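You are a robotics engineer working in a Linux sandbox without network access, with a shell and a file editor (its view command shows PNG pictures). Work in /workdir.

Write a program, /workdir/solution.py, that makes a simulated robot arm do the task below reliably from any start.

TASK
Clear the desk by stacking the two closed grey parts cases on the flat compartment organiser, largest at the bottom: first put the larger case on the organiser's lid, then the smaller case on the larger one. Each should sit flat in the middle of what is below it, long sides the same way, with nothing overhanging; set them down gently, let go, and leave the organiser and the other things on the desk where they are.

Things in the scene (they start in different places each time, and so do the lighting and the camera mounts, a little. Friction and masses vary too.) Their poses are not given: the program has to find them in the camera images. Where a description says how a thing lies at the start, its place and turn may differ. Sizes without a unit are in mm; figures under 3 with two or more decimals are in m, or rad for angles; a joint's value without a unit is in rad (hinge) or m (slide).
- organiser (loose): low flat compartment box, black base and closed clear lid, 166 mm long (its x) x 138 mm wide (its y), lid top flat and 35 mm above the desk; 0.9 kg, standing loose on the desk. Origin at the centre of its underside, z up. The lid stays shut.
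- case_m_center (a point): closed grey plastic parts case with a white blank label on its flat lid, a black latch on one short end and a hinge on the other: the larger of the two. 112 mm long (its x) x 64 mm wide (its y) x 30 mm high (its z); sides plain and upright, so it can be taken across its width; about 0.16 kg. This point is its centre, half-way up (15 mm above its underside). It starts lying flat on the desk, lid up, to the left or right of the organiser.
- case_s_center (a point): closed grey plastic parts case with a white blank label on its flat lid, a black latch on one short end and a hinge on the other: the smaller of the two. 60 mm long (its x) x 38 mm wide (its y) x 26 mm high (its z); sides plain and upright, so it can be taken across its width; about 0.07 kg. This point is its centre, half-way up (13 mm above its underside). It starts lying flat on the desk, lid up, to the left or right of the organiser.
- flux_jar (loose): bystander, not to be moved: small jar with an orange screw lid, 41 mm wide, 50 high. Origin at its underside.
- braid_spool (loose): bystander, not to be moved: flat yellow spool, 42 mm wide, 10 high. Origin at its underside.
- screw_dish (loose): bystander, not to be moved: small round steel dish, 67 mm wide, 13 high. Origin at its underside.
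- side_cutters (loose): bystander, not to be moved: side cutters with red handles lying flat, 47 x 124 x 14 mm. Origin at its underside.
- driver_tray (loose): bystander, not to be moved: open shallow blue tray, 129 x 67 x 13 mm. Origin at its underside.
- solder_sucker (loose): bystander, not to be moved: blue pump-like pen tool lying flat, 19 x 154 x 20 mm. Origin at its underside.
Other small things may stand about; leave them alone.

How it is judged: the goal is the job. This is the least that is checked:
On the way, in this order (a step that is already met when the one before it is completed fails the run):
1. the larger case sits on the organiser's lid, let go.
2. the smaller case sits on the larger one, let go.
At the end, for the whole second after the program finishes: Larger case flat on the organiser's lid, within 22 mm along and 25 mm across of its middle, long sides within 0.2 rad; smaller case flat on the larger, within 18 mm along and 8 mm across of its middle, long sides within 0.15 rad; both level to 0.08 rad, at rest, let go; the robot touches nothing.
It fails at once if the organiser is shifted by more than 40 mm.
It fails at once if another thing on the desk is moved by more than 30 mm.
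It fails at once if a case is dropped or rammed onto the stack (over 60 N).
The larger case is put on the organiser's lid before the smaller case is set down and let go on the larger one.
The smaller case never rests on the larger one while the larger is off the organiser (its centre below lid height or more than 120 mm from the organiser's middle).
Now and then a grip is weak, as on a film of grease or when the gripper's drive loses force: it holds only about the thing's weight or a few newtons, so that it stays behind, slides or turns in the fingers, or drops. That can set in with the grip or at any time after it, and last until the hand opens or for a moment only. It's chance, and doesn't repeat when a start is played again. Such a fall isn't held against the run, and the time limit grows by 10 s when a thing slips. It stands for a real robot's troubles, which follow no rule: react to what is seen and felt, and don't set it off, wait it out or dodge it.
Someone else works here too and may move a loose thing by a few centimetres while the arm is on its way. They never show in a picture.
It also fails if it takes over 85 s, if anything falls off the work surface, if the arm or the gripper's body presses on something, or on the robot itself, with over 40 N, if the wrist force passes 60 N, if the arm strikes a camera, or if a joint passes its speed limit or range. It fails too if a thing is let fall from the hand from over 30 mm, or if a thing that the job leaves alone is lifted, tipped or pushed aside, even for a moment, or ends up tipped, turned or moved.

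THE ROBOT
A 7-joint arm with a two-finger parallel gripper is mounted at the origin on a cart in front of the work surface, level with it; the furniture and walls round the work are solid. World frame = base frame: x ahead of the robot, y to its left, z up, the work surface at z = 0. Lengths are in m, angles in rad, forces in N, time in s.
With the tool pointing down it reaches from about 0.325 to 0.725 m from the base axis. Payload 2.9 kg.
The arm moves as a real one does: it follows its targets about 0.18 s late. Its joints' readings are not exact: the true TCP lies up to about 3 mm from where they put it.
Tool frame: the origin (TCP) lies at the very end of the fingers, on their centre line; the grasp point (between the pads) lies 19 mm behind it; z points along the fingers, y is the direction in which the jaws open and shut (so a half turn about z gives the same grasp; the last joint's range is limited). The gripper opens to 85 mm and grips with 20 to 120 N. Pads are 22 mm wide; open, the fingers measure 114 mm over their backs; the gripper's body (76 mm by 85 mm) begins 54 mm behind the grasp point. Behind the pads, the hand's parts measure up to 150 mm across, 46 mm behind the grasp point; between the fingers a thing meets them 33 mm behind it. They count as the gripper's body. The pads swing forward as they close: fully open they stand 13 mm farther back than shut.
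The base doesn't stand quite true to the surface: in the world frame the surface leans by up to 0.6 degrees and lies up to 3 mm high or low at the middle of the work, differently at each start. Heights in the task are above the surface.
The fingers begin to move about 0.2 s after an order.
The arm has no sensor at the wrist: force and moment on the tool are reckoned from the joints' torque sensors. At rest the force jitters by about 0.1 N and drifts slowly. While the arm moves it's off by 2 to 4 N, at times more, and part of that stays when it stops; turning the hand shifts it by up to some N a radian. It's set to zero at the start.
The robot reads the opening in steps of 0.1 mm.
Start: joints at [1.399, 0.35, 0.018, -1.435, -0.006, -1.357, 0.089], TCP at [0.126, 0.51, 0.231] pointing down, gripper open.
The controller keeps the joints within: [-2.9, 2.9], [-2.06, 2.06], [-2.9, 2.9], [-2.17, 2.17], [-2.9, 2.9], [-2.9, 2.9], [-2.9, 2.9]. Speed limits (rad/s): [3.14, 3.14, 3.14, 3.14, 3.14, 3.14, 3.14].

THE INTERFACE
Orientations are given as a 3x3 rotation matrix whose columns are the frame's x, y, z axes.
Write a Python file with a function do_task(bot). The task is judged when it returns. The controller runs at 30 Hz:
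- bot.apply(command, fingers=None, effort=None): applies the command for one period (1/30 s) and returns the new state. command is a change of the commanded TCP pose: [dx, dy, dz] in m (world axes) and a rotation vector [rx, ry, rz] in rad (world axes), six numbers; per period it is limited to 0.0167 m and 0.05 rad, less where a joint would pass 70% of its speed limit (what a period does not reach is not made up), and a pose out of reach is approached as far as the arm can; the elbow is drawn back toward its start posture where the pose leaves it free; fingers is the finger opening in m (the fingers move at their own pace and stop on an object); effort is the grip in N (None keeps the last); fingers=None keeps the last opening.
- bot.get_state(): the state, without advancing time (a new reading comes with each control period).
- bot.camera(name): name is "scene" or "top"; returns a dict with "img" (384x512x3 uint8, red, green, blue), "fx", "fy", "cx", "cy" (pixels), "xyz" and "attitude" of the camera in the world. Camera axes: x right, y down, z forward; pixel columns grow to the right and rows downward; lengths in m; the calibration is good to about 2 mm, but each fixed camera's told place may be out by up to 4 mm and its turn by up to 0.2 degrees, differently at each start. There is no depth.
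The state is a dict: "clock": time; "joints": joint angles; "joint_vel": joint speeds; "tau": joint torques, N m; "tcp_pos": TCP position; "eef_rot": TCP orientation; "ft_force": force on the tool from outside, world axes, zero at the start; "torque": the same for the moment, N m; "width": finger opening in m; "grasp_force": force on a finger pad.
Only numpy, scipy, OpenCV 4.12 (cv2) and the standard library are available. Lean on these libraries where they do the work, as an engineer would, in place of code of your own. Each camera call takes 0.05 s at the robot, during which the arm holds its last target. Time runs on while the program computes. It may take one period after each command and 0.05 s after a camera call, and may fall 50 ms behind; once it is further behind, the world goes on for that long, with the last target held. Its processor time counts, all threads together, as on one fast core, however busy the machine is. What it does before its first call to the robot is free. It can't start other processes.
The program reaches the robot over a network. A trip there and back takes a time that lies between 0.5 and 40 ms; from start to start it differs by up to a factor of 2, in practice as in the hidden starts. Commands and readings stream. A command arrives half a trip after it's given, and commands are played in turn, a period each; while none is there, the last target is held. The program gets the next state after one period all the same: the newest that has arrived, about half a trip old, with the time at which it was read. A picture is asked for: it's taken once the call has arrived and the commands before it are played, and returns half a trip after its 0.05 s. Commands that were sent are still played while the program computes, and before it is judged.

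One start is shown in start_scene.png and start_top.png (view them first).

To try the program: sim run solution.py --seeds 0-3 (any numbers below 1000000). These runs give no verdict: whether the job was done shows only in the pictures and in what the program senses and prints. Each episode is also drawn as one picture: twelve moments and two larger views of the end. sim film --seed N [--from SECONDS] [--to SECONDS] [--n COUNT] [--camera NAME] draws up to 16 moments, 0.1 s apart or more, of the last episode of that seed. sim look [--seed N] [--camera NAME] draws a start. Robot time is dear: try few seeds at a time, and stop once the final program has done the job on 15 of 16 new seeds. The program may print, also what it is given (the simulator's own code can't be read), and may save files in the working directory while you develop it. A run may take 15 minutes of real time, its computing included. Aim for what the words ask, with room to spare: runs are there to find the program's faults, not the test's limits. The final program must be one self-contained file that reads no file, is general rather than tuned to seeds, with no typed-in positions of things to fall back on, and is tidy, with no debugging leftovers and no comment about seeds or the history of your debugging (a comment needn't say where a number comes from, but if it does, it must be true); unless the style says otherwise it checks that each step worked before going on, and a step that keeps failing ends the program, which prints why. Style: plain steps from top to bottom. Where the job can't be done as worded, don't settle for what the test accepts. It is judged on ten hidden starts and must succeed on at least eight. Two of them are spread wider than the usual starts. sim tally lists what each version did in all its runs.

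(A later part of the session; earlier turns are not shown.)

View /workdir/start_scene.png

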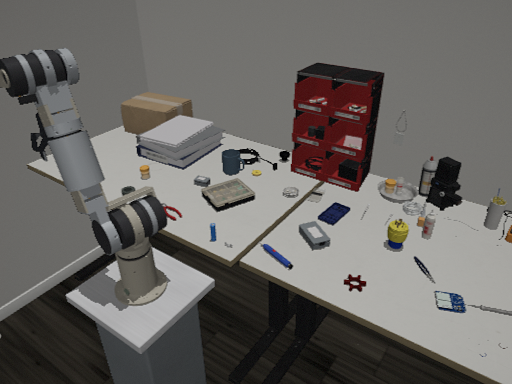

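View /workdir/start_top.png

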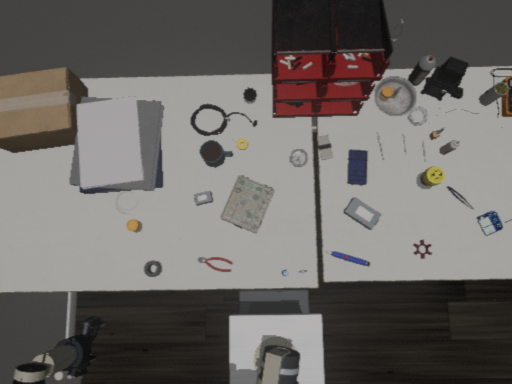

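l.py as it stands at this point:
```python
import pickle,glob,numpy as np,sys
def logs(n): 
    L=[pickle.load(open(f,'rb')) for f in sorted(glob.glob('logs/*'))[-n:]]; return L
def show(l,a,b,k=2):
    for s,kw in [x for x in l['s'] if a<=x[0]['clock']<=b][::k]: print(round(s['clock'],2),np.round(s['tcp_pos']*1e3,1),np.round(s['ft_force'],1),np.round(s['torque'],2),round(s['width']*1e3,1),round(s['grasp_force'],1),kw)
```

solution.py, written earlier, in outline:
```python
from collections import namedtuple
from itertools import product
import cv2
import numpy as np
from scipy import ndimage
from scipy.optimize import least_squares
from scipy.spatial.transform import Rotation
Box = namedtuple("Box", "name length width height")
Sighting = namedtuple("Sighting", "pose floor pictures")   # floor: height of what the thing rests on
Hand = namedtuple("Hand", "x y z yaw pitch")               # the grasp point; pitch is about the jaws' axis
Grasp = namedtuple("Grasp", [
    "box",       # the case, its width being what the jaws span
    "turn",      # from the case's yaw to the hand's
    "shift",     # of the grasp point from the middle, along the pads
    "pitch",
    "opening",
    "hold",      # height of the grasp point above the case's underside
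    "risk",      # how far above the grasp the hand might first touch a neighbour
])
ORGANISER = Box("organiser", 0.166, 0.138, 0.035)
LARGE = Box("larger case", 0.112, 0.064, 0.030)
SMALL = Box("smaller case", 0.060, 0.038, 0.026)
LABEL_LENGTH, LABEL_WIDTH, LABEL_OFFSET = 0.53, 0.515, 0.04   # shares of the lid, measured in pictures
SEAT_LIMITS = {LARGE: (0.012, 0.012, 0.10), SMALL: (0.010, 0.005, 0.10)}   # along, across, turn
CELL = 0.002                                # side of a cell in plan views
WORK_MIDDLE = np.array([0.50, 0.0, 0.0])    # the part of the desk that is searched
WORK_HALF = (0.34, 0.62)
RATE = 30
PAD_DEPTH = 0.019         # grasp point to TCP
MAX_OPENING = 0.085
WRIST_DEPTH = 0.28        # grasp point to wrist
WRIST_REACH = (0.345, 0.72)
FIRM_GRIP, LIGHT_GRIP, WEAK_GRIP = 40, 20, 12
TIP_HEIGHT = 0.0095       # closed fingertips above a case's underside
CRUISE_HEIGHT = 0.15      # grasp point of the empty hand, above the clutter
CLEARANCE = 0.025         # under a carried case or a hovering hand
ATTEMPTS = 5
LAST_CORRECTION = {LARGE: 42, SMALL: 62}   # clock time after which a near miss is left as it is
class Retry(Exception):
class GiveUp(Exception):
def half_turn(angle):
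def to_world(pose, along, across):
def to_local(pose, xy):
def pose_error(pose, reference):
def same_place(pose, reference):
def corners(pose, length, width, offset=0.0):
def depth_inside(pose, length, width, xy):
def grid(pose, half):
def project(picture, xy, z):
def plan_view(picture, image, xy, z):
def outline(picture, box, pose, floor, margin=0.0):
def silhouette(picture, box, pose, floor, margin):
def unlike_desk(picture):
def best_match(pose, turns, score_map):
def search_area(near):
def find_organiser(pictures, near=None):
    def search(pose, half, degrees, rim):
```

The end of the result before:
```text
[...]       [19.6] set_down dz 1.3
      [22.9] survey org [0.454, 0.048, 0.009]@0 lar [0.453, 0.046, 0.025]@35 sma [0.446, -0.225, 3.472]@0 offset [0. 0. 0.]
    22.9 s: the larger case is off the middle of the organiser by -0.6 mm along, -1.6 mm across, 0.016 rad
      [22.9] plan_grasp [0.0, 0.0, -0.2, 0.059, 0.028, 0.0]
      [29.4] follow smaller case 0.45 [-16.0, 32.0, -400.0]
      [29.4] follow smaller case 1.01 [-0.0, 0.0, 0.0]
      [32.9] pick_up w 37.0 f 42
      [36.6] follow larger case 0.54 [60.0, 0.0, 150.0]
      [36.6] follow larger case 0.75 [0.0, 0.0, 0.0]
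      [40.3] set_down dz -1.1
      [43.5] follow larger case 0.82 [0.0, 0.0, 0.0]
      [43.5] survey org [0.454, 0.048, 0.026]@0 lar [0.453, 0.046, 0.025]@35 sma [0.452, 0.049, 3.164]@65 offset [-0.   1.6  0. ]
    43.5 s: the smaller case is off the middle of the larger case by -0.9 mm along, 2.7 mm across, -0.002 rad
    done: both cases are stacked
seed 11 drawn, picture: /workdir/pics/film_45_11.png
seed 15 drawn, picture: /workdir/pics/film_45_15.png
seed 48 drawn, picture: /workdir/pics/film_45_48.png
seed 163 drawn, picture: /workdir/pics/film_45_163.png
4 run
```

```bash
cd /workdir; cat > t9.py <<'E'
from l import *
from solution import *
import sys
ims=[]
for l in logs(int(sys.argv[1])):
    tops=[(t,p) for t,n,p in l['pics'] if n=='top'];scn=[p for t,n,p in l['pics'] if n=='scene'];end=tops[-1][1]
    if l['s'][-1][0]['clock']<30: continue
    seen={ORGANISER:find_organiser((end,))}
    # last picture with the large case's label on the organiser
    for t,p in tops[::-1]:
        try: m=find_case((p,),LARGE,seen)
        except Retry: continue
        if m.floor>0 and find_label(p,LARGE,None)[0]>.9: break
    seen[LARGE]=m;k=find_case((end,),SMALL,seen);e=pose_error(k.pose,m.pose)
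    col=[]
    for pic,z in((p,.065),(end,.065),(end,.091)):
        u,v=np.meshgrid(np.linspace(-.075,.075,301),np.linspace(-.05,.05,201));px=np.float32(project(pic,to_world(m.pose,u,v),z))
        im=np.clip(cv2.remap(pic['img'],px,None,cv2.INTER_CUBIC)*1.3,0,255).astype(np.uint8)
        b=LARGE if z<.07 else SMALL
        for x in(-1,0,1):
            for y in(-1,0,1): cv2.circle(im,(round(150+x*b.length*1000),round(100+y*b.width*1000)),1,(255,0,0),-1)
        col.append(im)
    cv2.putText(col[2],str(np.round(e*1e3,1)),(3,14),0,.5,(255,0,0));ims.append(np.vstack(col))
ims+=[ims[0]*0]*(-len(ims)%5)
cv2.imwrite('m0.png',np.vstack([np.hstack(ims[i:i+5]) for i in range(0,len(ims),5)])[...,::-1])
E
python3 t9.py 11
```

View /workdir/m0.png

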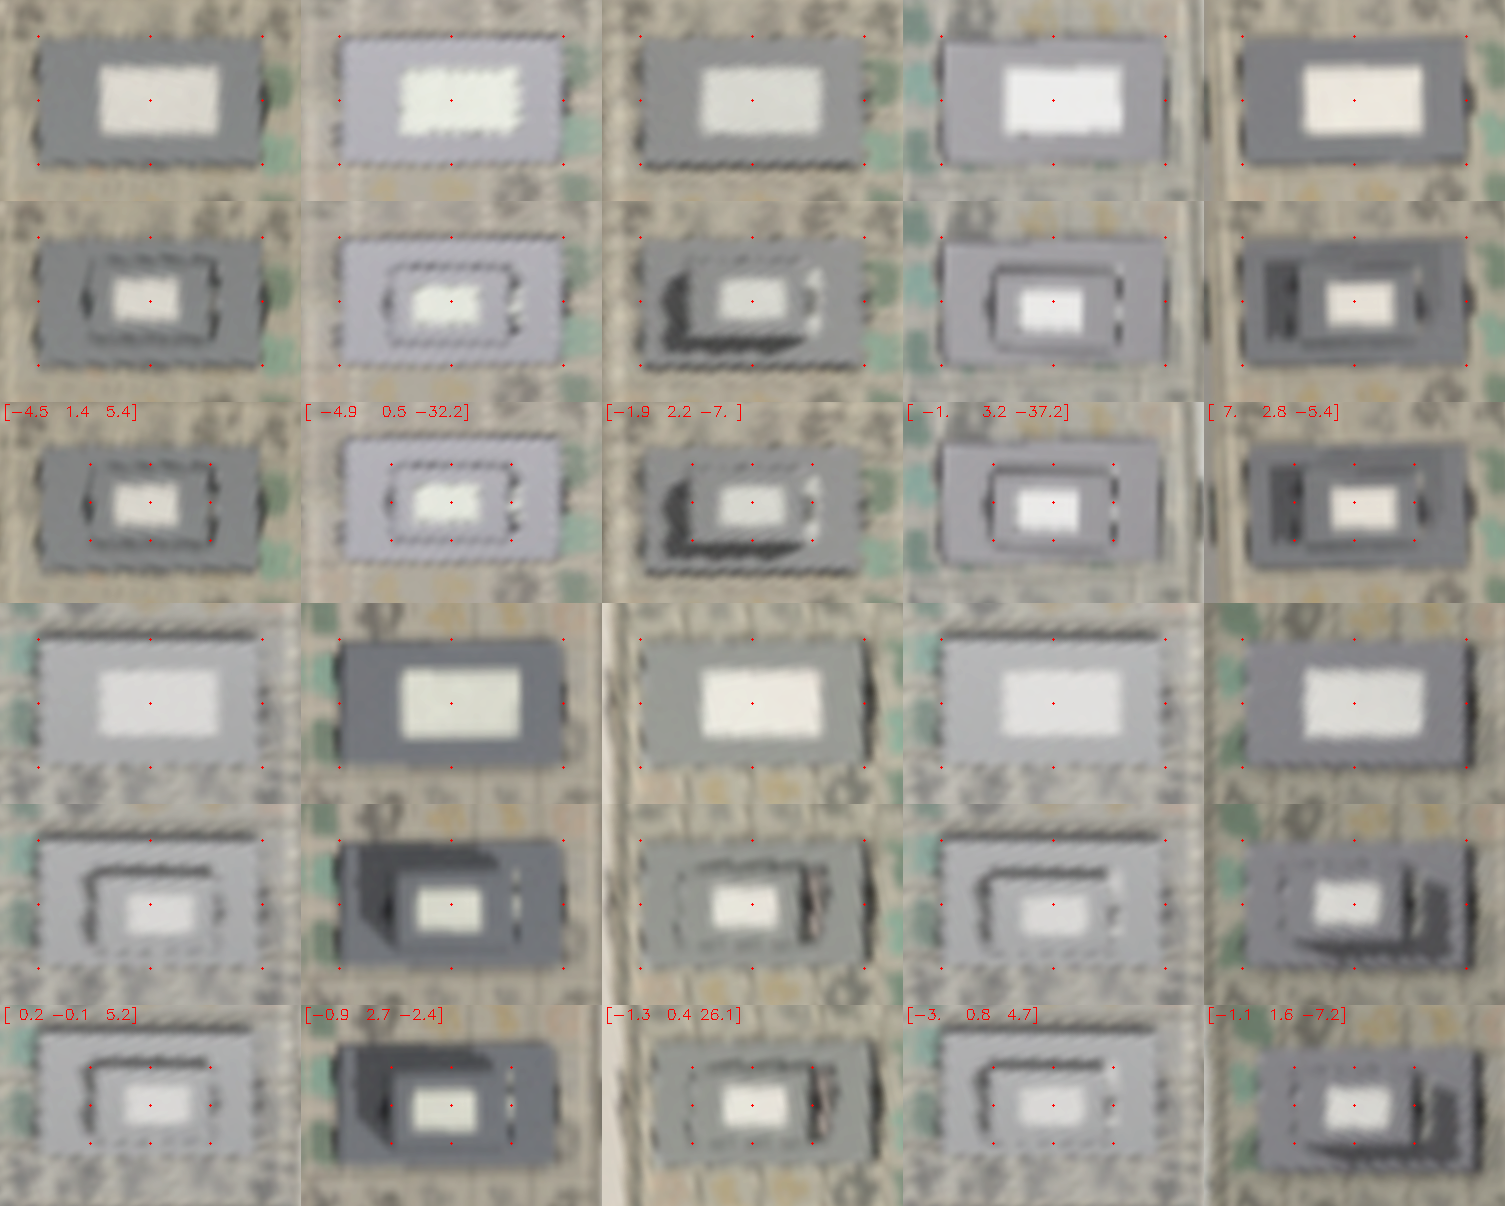

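```bash
cd /workdir; cat > injA.py <<'E'
# wrong calibration, and the case tilted at set-down
_init=Arm.__init__
def _i(s,b):
    _init(s,b); s.offset[:]=[0.0,0.016,0]; s.home=s.hand=s.hand._replace(y=s.hand.y-.016)
Arm.__init__=_i
_sd=set_down
_n=[0]
def set_down(arm,g,t):
    _n[0]+=1
    if _n[0]==1: arm.move(arm.hand._replace(pitch=.3)); t=t._replace(pitch=.3)
    _sd(arm,g,t)
E
cat > injB.py <<'E'
# let the case fall when its centre is _D outside the rim of _WHAT
_ob=hover_over_base;_st=Arm.step;_z={'done':False}
def hover_over_base(arm,g,base,seen,h):
    _z['seen']=seen;return _ob(arm,g,base,seen,h)
def _s(self,hand):
    if self.held and self.held.name==_CASE.name and not _z['done'] and 'seen' in _z:
        if depth_inside(_z['seen'][_WHAT].pose,_WHAT.length,_WHAT.width,np.array(hand[:2]))>-_D:
            _z['done']=True; self.wait(.6); self.wait(.33,fingers=self.held.width+.012); self.wait(.3); self.held=None; raise Retry('injected drop')
    _st(self,hand)
Arm.step=_s
E
./mkdev.sh injA.py; cp dev.py devA.py
./mkdev.sh injB.py; (cat dev.py; echo "_CASE,_WHAT,_D=LARGE,ORGANISER,.018") > devB.py; (cat dev.py; echo "_CASE,_WHAT,_D=SMALL,LARGE,.012") > devC.py
sim run devA.py --seeds 5 | grep -v follow; sim run devB.py --seeds 5,7,10| grep -v follow;  sim run devC.py --seeds 5,7 | grep -v follow
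```

```text
seed 5: ran (42.23 s, 4.68 s of it while the program computed)
  peaks (forces smoothed over 0.04 s; joint_speed as a share of its limit): {'wrist_N': 14.67, 'joint_speed': 0.45}
  printed:
      [0.2] survey org [0.424, 0.114, 2.313]@0 lar [0.519, 0.319, 2.774]@0 sma [0.553, -0.292, 5.234]@0 offset [ 0. 16.  0.]
      [0.2] plan_grasp [0.0, 0.0, 0.0, 0.085, 0.021, 0.0]
    the hand came down on the lid of the larger case: shifting sideways
      [12.1] pick_up w 63.1 f 48
      [17.6] set_down dz 15.7
      [20.5] survey org [0.424, 0.114, 2.313]@0 lar [0.431, 0.113, 2.316]@35 sma [0.553, -0.292, 5.234]@0 offset [-2.5  9.5  0. ]
    20.5 s: the larger case is off the middle of the organiser by -5.1 mm along, -4.3 mm across, 0.003 rad
      [20.5] plan_grasp [0.0, 0.0, 0.0, 0.072, 0.026, 0.0]
      [31.1] pick_up w 37.0 f 41
      [37.1] set_down dz 3.8
      [40.0] survey org [0.424, 0.114, 2.313]@0 lar [0.431, 0.113, 2.316]@35 sma [0.432, 0.113, 5.487]@65 offset [-5.7  6.6  0. ]
    40.0 s: the smaller case is off the middle of the larger case by -1.7 mm along, -1.0 mm across, 0.030 rad
    done: both cases are stacked
seed 5 drawn, picture: /workdir/pics/film_46_5.png
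1 run
seed 5: ran (18.99 s, 3.24 s of it while the program computed)
  peaks (forces smoothed over 0.04 s; joint_speed as a share of its limit): {'wrist_N': 10.38, 'joint_speed': 0.22}
  printed:
      [0.2] survey org [0.424, 0.114, 2.313]@0 lar [0.519, 0.319, 2.774]@0 sma [0.553, -0.292, 5.234]@0 offset [0. 0. 0.]
      [0.2] plan_grasp [0.0, 0.0, 0.0, 0.085, 0.021, 0.0]
      [9.6] pick_up w 63.1 f 48
    12.7 s: injected drop
    stopped: the larger case is not to be seen lying lid up
seed 7: ran (21.88 s, 3.23 s of it while the program computed)
  peaks (forces smoothed over 0.04 s; joint_speed as a share of its limit): {'wrist_N': 10.45, 'joint_speed': 0.38}
  printed:
      [0.2] survey org [0.598, 0.008, 0.314]@0 lar [0.448, -0.313, 3.864]@0 sma [0.374, 0.325, 1.503]@0 offset [0. 0. 0.]
      [0.2] plan_grasp [0.0, 0.0, 0.0, 0.085, 0.021, 0.0]
      [11.1] pick_up w 63.1 f 48
    14.4 s: injected drop
    stopped: the larger case is not to be seen lying lid up
seed 10: ran (74.89 s, 8.18 s of it while the program computed)
  peaks (forces smoothed over 0.04 s; joint_speed as a share of its limit): {'wrist_N': 13.03, 'joint_speed': 0.24}
  printed:
      [0.2] survey org [0.474, 0.046, 2.871]@0 lar [0.486, -0.287, 4.356]@0 sma [0.478, 0.334, 0.261]@0 offset [0. 0. 0.]
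      [0.2] plan_grasp [0.0, 0.0, 0.0, 0.085, 0.021, 0.0]
      [11.9] pick_up w 63.1 f 48
    15.7 s: injected drop
      [19.4] survey org [0.472, 0.046, 2.889]@0 lar [0.5, -0.071, 5.555]@0 sma [0.478, 0.334, 0.26]@0 offset [0. 0. 0.]
    19.4 s: the larger case is off the middle of the organiser by -55.9 mm along, 106.5 mm across, -0.475 rad
      [19.4] plan_grasp [0.0, 0.032, 0.2, 0.085, 0.023, 0.001]
      [29.1] pick_up w 68.2 f 45
      [34.9] set_down dz 1.0
      [38.4] survey org [0.472, 0.046, 2.871]@0 lar [0.465, 0.055, 6.01]@35 sma [0.478, 0.334, 0.263]@0 offset [0. 0. 0.]
    38.4 s: the larger case is off the middle of the organiser by 9.0 mm along, -6.7 mm across, -0.002 rad
      [38.4] plan_grasp [0.0, 0.0, 0.0, 0.072, 0.026, 0.0]
      [46.9] pick_up w 37.2 f 41
      [53.4] set_down dz -1.3
      [56.5] survey org [0.472, 0.046, 2.871]@0 lar [0.465, 0.055, 6.01]@35 sma [0.466, 0.049, 6.022]@65 offset [-1.6 -6.3  0. ]
    56.5 s: the smaller case is off the middle of the larger case by 2.2 mm along, -5.9 mm across, 0.012 rad
      [56.5] plan_grasp [0.0, 0.0, 0.0, 0.072, 0.026, 0.0]
      [64.9] pick_up w 37.1 f 41
      [69.4] set_down dz 0.8
      [72.5] survey org [0.472, 0.046, 2.871]@0 lar [0.465, 0.061, 5.96]@35 sma [0.465, 0.056, 6.003]@65 offset [-0.  -0.6  0. ]
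    72.5 s: the smaller case is off the middle of the larger case by 1.9 mm along, -5.1 mm across, 0.043 rad
    done: both cases are stacked
seed 5 drawn, picture: /workdir/pics/film_49_5.png
seed 7 drawn, picture: /workdir/pics/film_49_7.png
seed 10 drawn, picture: /workdir/pics/film_49_10.png
3 run
seed 5: ran (40.53 s, 6.03 s of it while the program computed)
  peaks (forces smoothed over 0.04 s; joint_speed as a share of its limit): {'wrist_N': 10.4, 'joint_speed': 0.28}
  printed:
      [0.2] survey org [0.424, 0.114, 2.313]@0 lar [0.519, 0.319, 2.774]@0 sma [0.553, -0.292, 5.234]@0 offset [0. 0. 0.]
      [0.2] plan_grasp [0.0, 0.0, 0.0, 0.085, 0.021, 0.0]
      [9.7] pick_up w 63.1 f 48
      [16.0] set_down dz -0.4
      [19.0] survey org [0.424, 0.114, 2.313]@0 lar [0.424, 0.113, 2.315]@35 sma [0.553, -0.292, 5.234]@0 offset [0. 0. 0.]
    19.0 s: the larger case is off the middle of the organiser by -0.8 mm along, 0.3 mm across, 0.002 rad
      [19.0] plan_grasp [0.0, 0.0, 0.0, 0.072, 0.026, 0.0]
      [29.6] pick_up w 37.0 f 42
    33.1 s: injected drop
    stopped: the smaller case is not to be seen lying lid up
seed 7: ran (40.62 s, 6.11 s of it while the program computed)
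  peaks (forces smoothed over 0.04 s; joint_speed as a share of its limit): {'wrist_N': 10.44, 'joint_speed': 0.38}
  printed:
      [0.2] survey org [0.598, 0.008, 0.314]@0 lar [0.448, -0.313, 3.864]@0 sma [0.374, 0.325, 1.503]@0 offset [0. 0. 0.]
      [0.2] plan_grasp [0.0, 0.0, 0.0, 0.085, 0.021, 0.0]
      [11.2] pick_up w 63.1 f 48
      [17.2] set_down dz 2.9
      [21.0] survey org [0.598, 0.008, 0.314]@0 lar [0.599, 0.007, 3.462]@35 sma [0.374, 0.325, 1.502]@0 offset [0. 0. 0.]
    21.0 s: the larger case is off the middle of the organiser by 0.3 mm along, -1.5 mm across, 0.006 rad
      [21.0] plan_grasp [0.0, 0.0, 0.0, 0.072, 0.026, 0.0]
      [29.2] pick_up w 37.2 f 40
    32.9 s: injected drop
    stopped: the smaller case is not to be seen lying lid up
seed 5 drawn, picture: /workdir/pics/film_51_5.png
seed 7 drawn, picture: /workdir/pics/film_51_7.png
2 run
```

```bash
cd /workdir; cat > t10.py <<'E'
from l import *
from solution import *
import sys
ims=[]
for l in logs(int(sys.argv[1])):
    P=l['pics'];i=[k for k,(t,n,p) in enumerate(P) if n=='top' and t>15][0] if l['s'][-1][0]['clock']>70 else len(P)-2
    top,scn=P[i][2],P[i+1][2];o=find_organiser((top,))
    print([ (round(find_label(top,c,None)[0],2),find_label(top,c,None)[1].round(3)) for c in (LARGE,SMALL)],o.pose)
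    col=[]
    for p in (top,scn):
        u,v=project(p,o.pose[:2],.03).astype(int);col.append(np.clip(cv2.resize(p['img'][v-45:v+45,u-60:u+60],None,fx=4,fy=4,interpolation=cv2.INTER_CUBIC)*1.2,0,255).astype(np.uint8))
    ims.append(np.vstack(col))
ims+=[ims[0]*0]*(-len(ims)%3)
cv2.imwrite('m0.png',np.vstack([np.hstack(ims[i:i+3]) for i in range(0,len(ims),3)])[...,::-1])
E
python3 t10.py 5
```

View /workdir/m0.png

View /workdir/pics/film_49_10.png

```text
[(0.57, array([ 0.28 , -0.198,  1.676])), (0.96, array([ 0.554, -0.294,  2.094]))] [0.424     0.114     2.3387412]
[(0.67, array([ 0.384, -0.008,  0.209])), (0.97, array([0.374, 0.328, 1.466]))] [0.598      0.008      0.31415927]
[(0.89, array([ 0.502, -0.074,  2.513])), (0.96, array([0.48 , 0.334, 0.209]))] [0.4720437  0.04641582 2.88851991]
[(0.99, array([0.424, 0.118, 2.304])), (0.78, array([ 0.71 , -0.326,  0.   ]))] [0.424      0.114      2.31256126]
[(0.97, array([0.6  , 0.004, 0.419])), (0.77, array([0.316, 0.418, 0.   ]))] [0.59809789 0.00738197 0.31415927]
```

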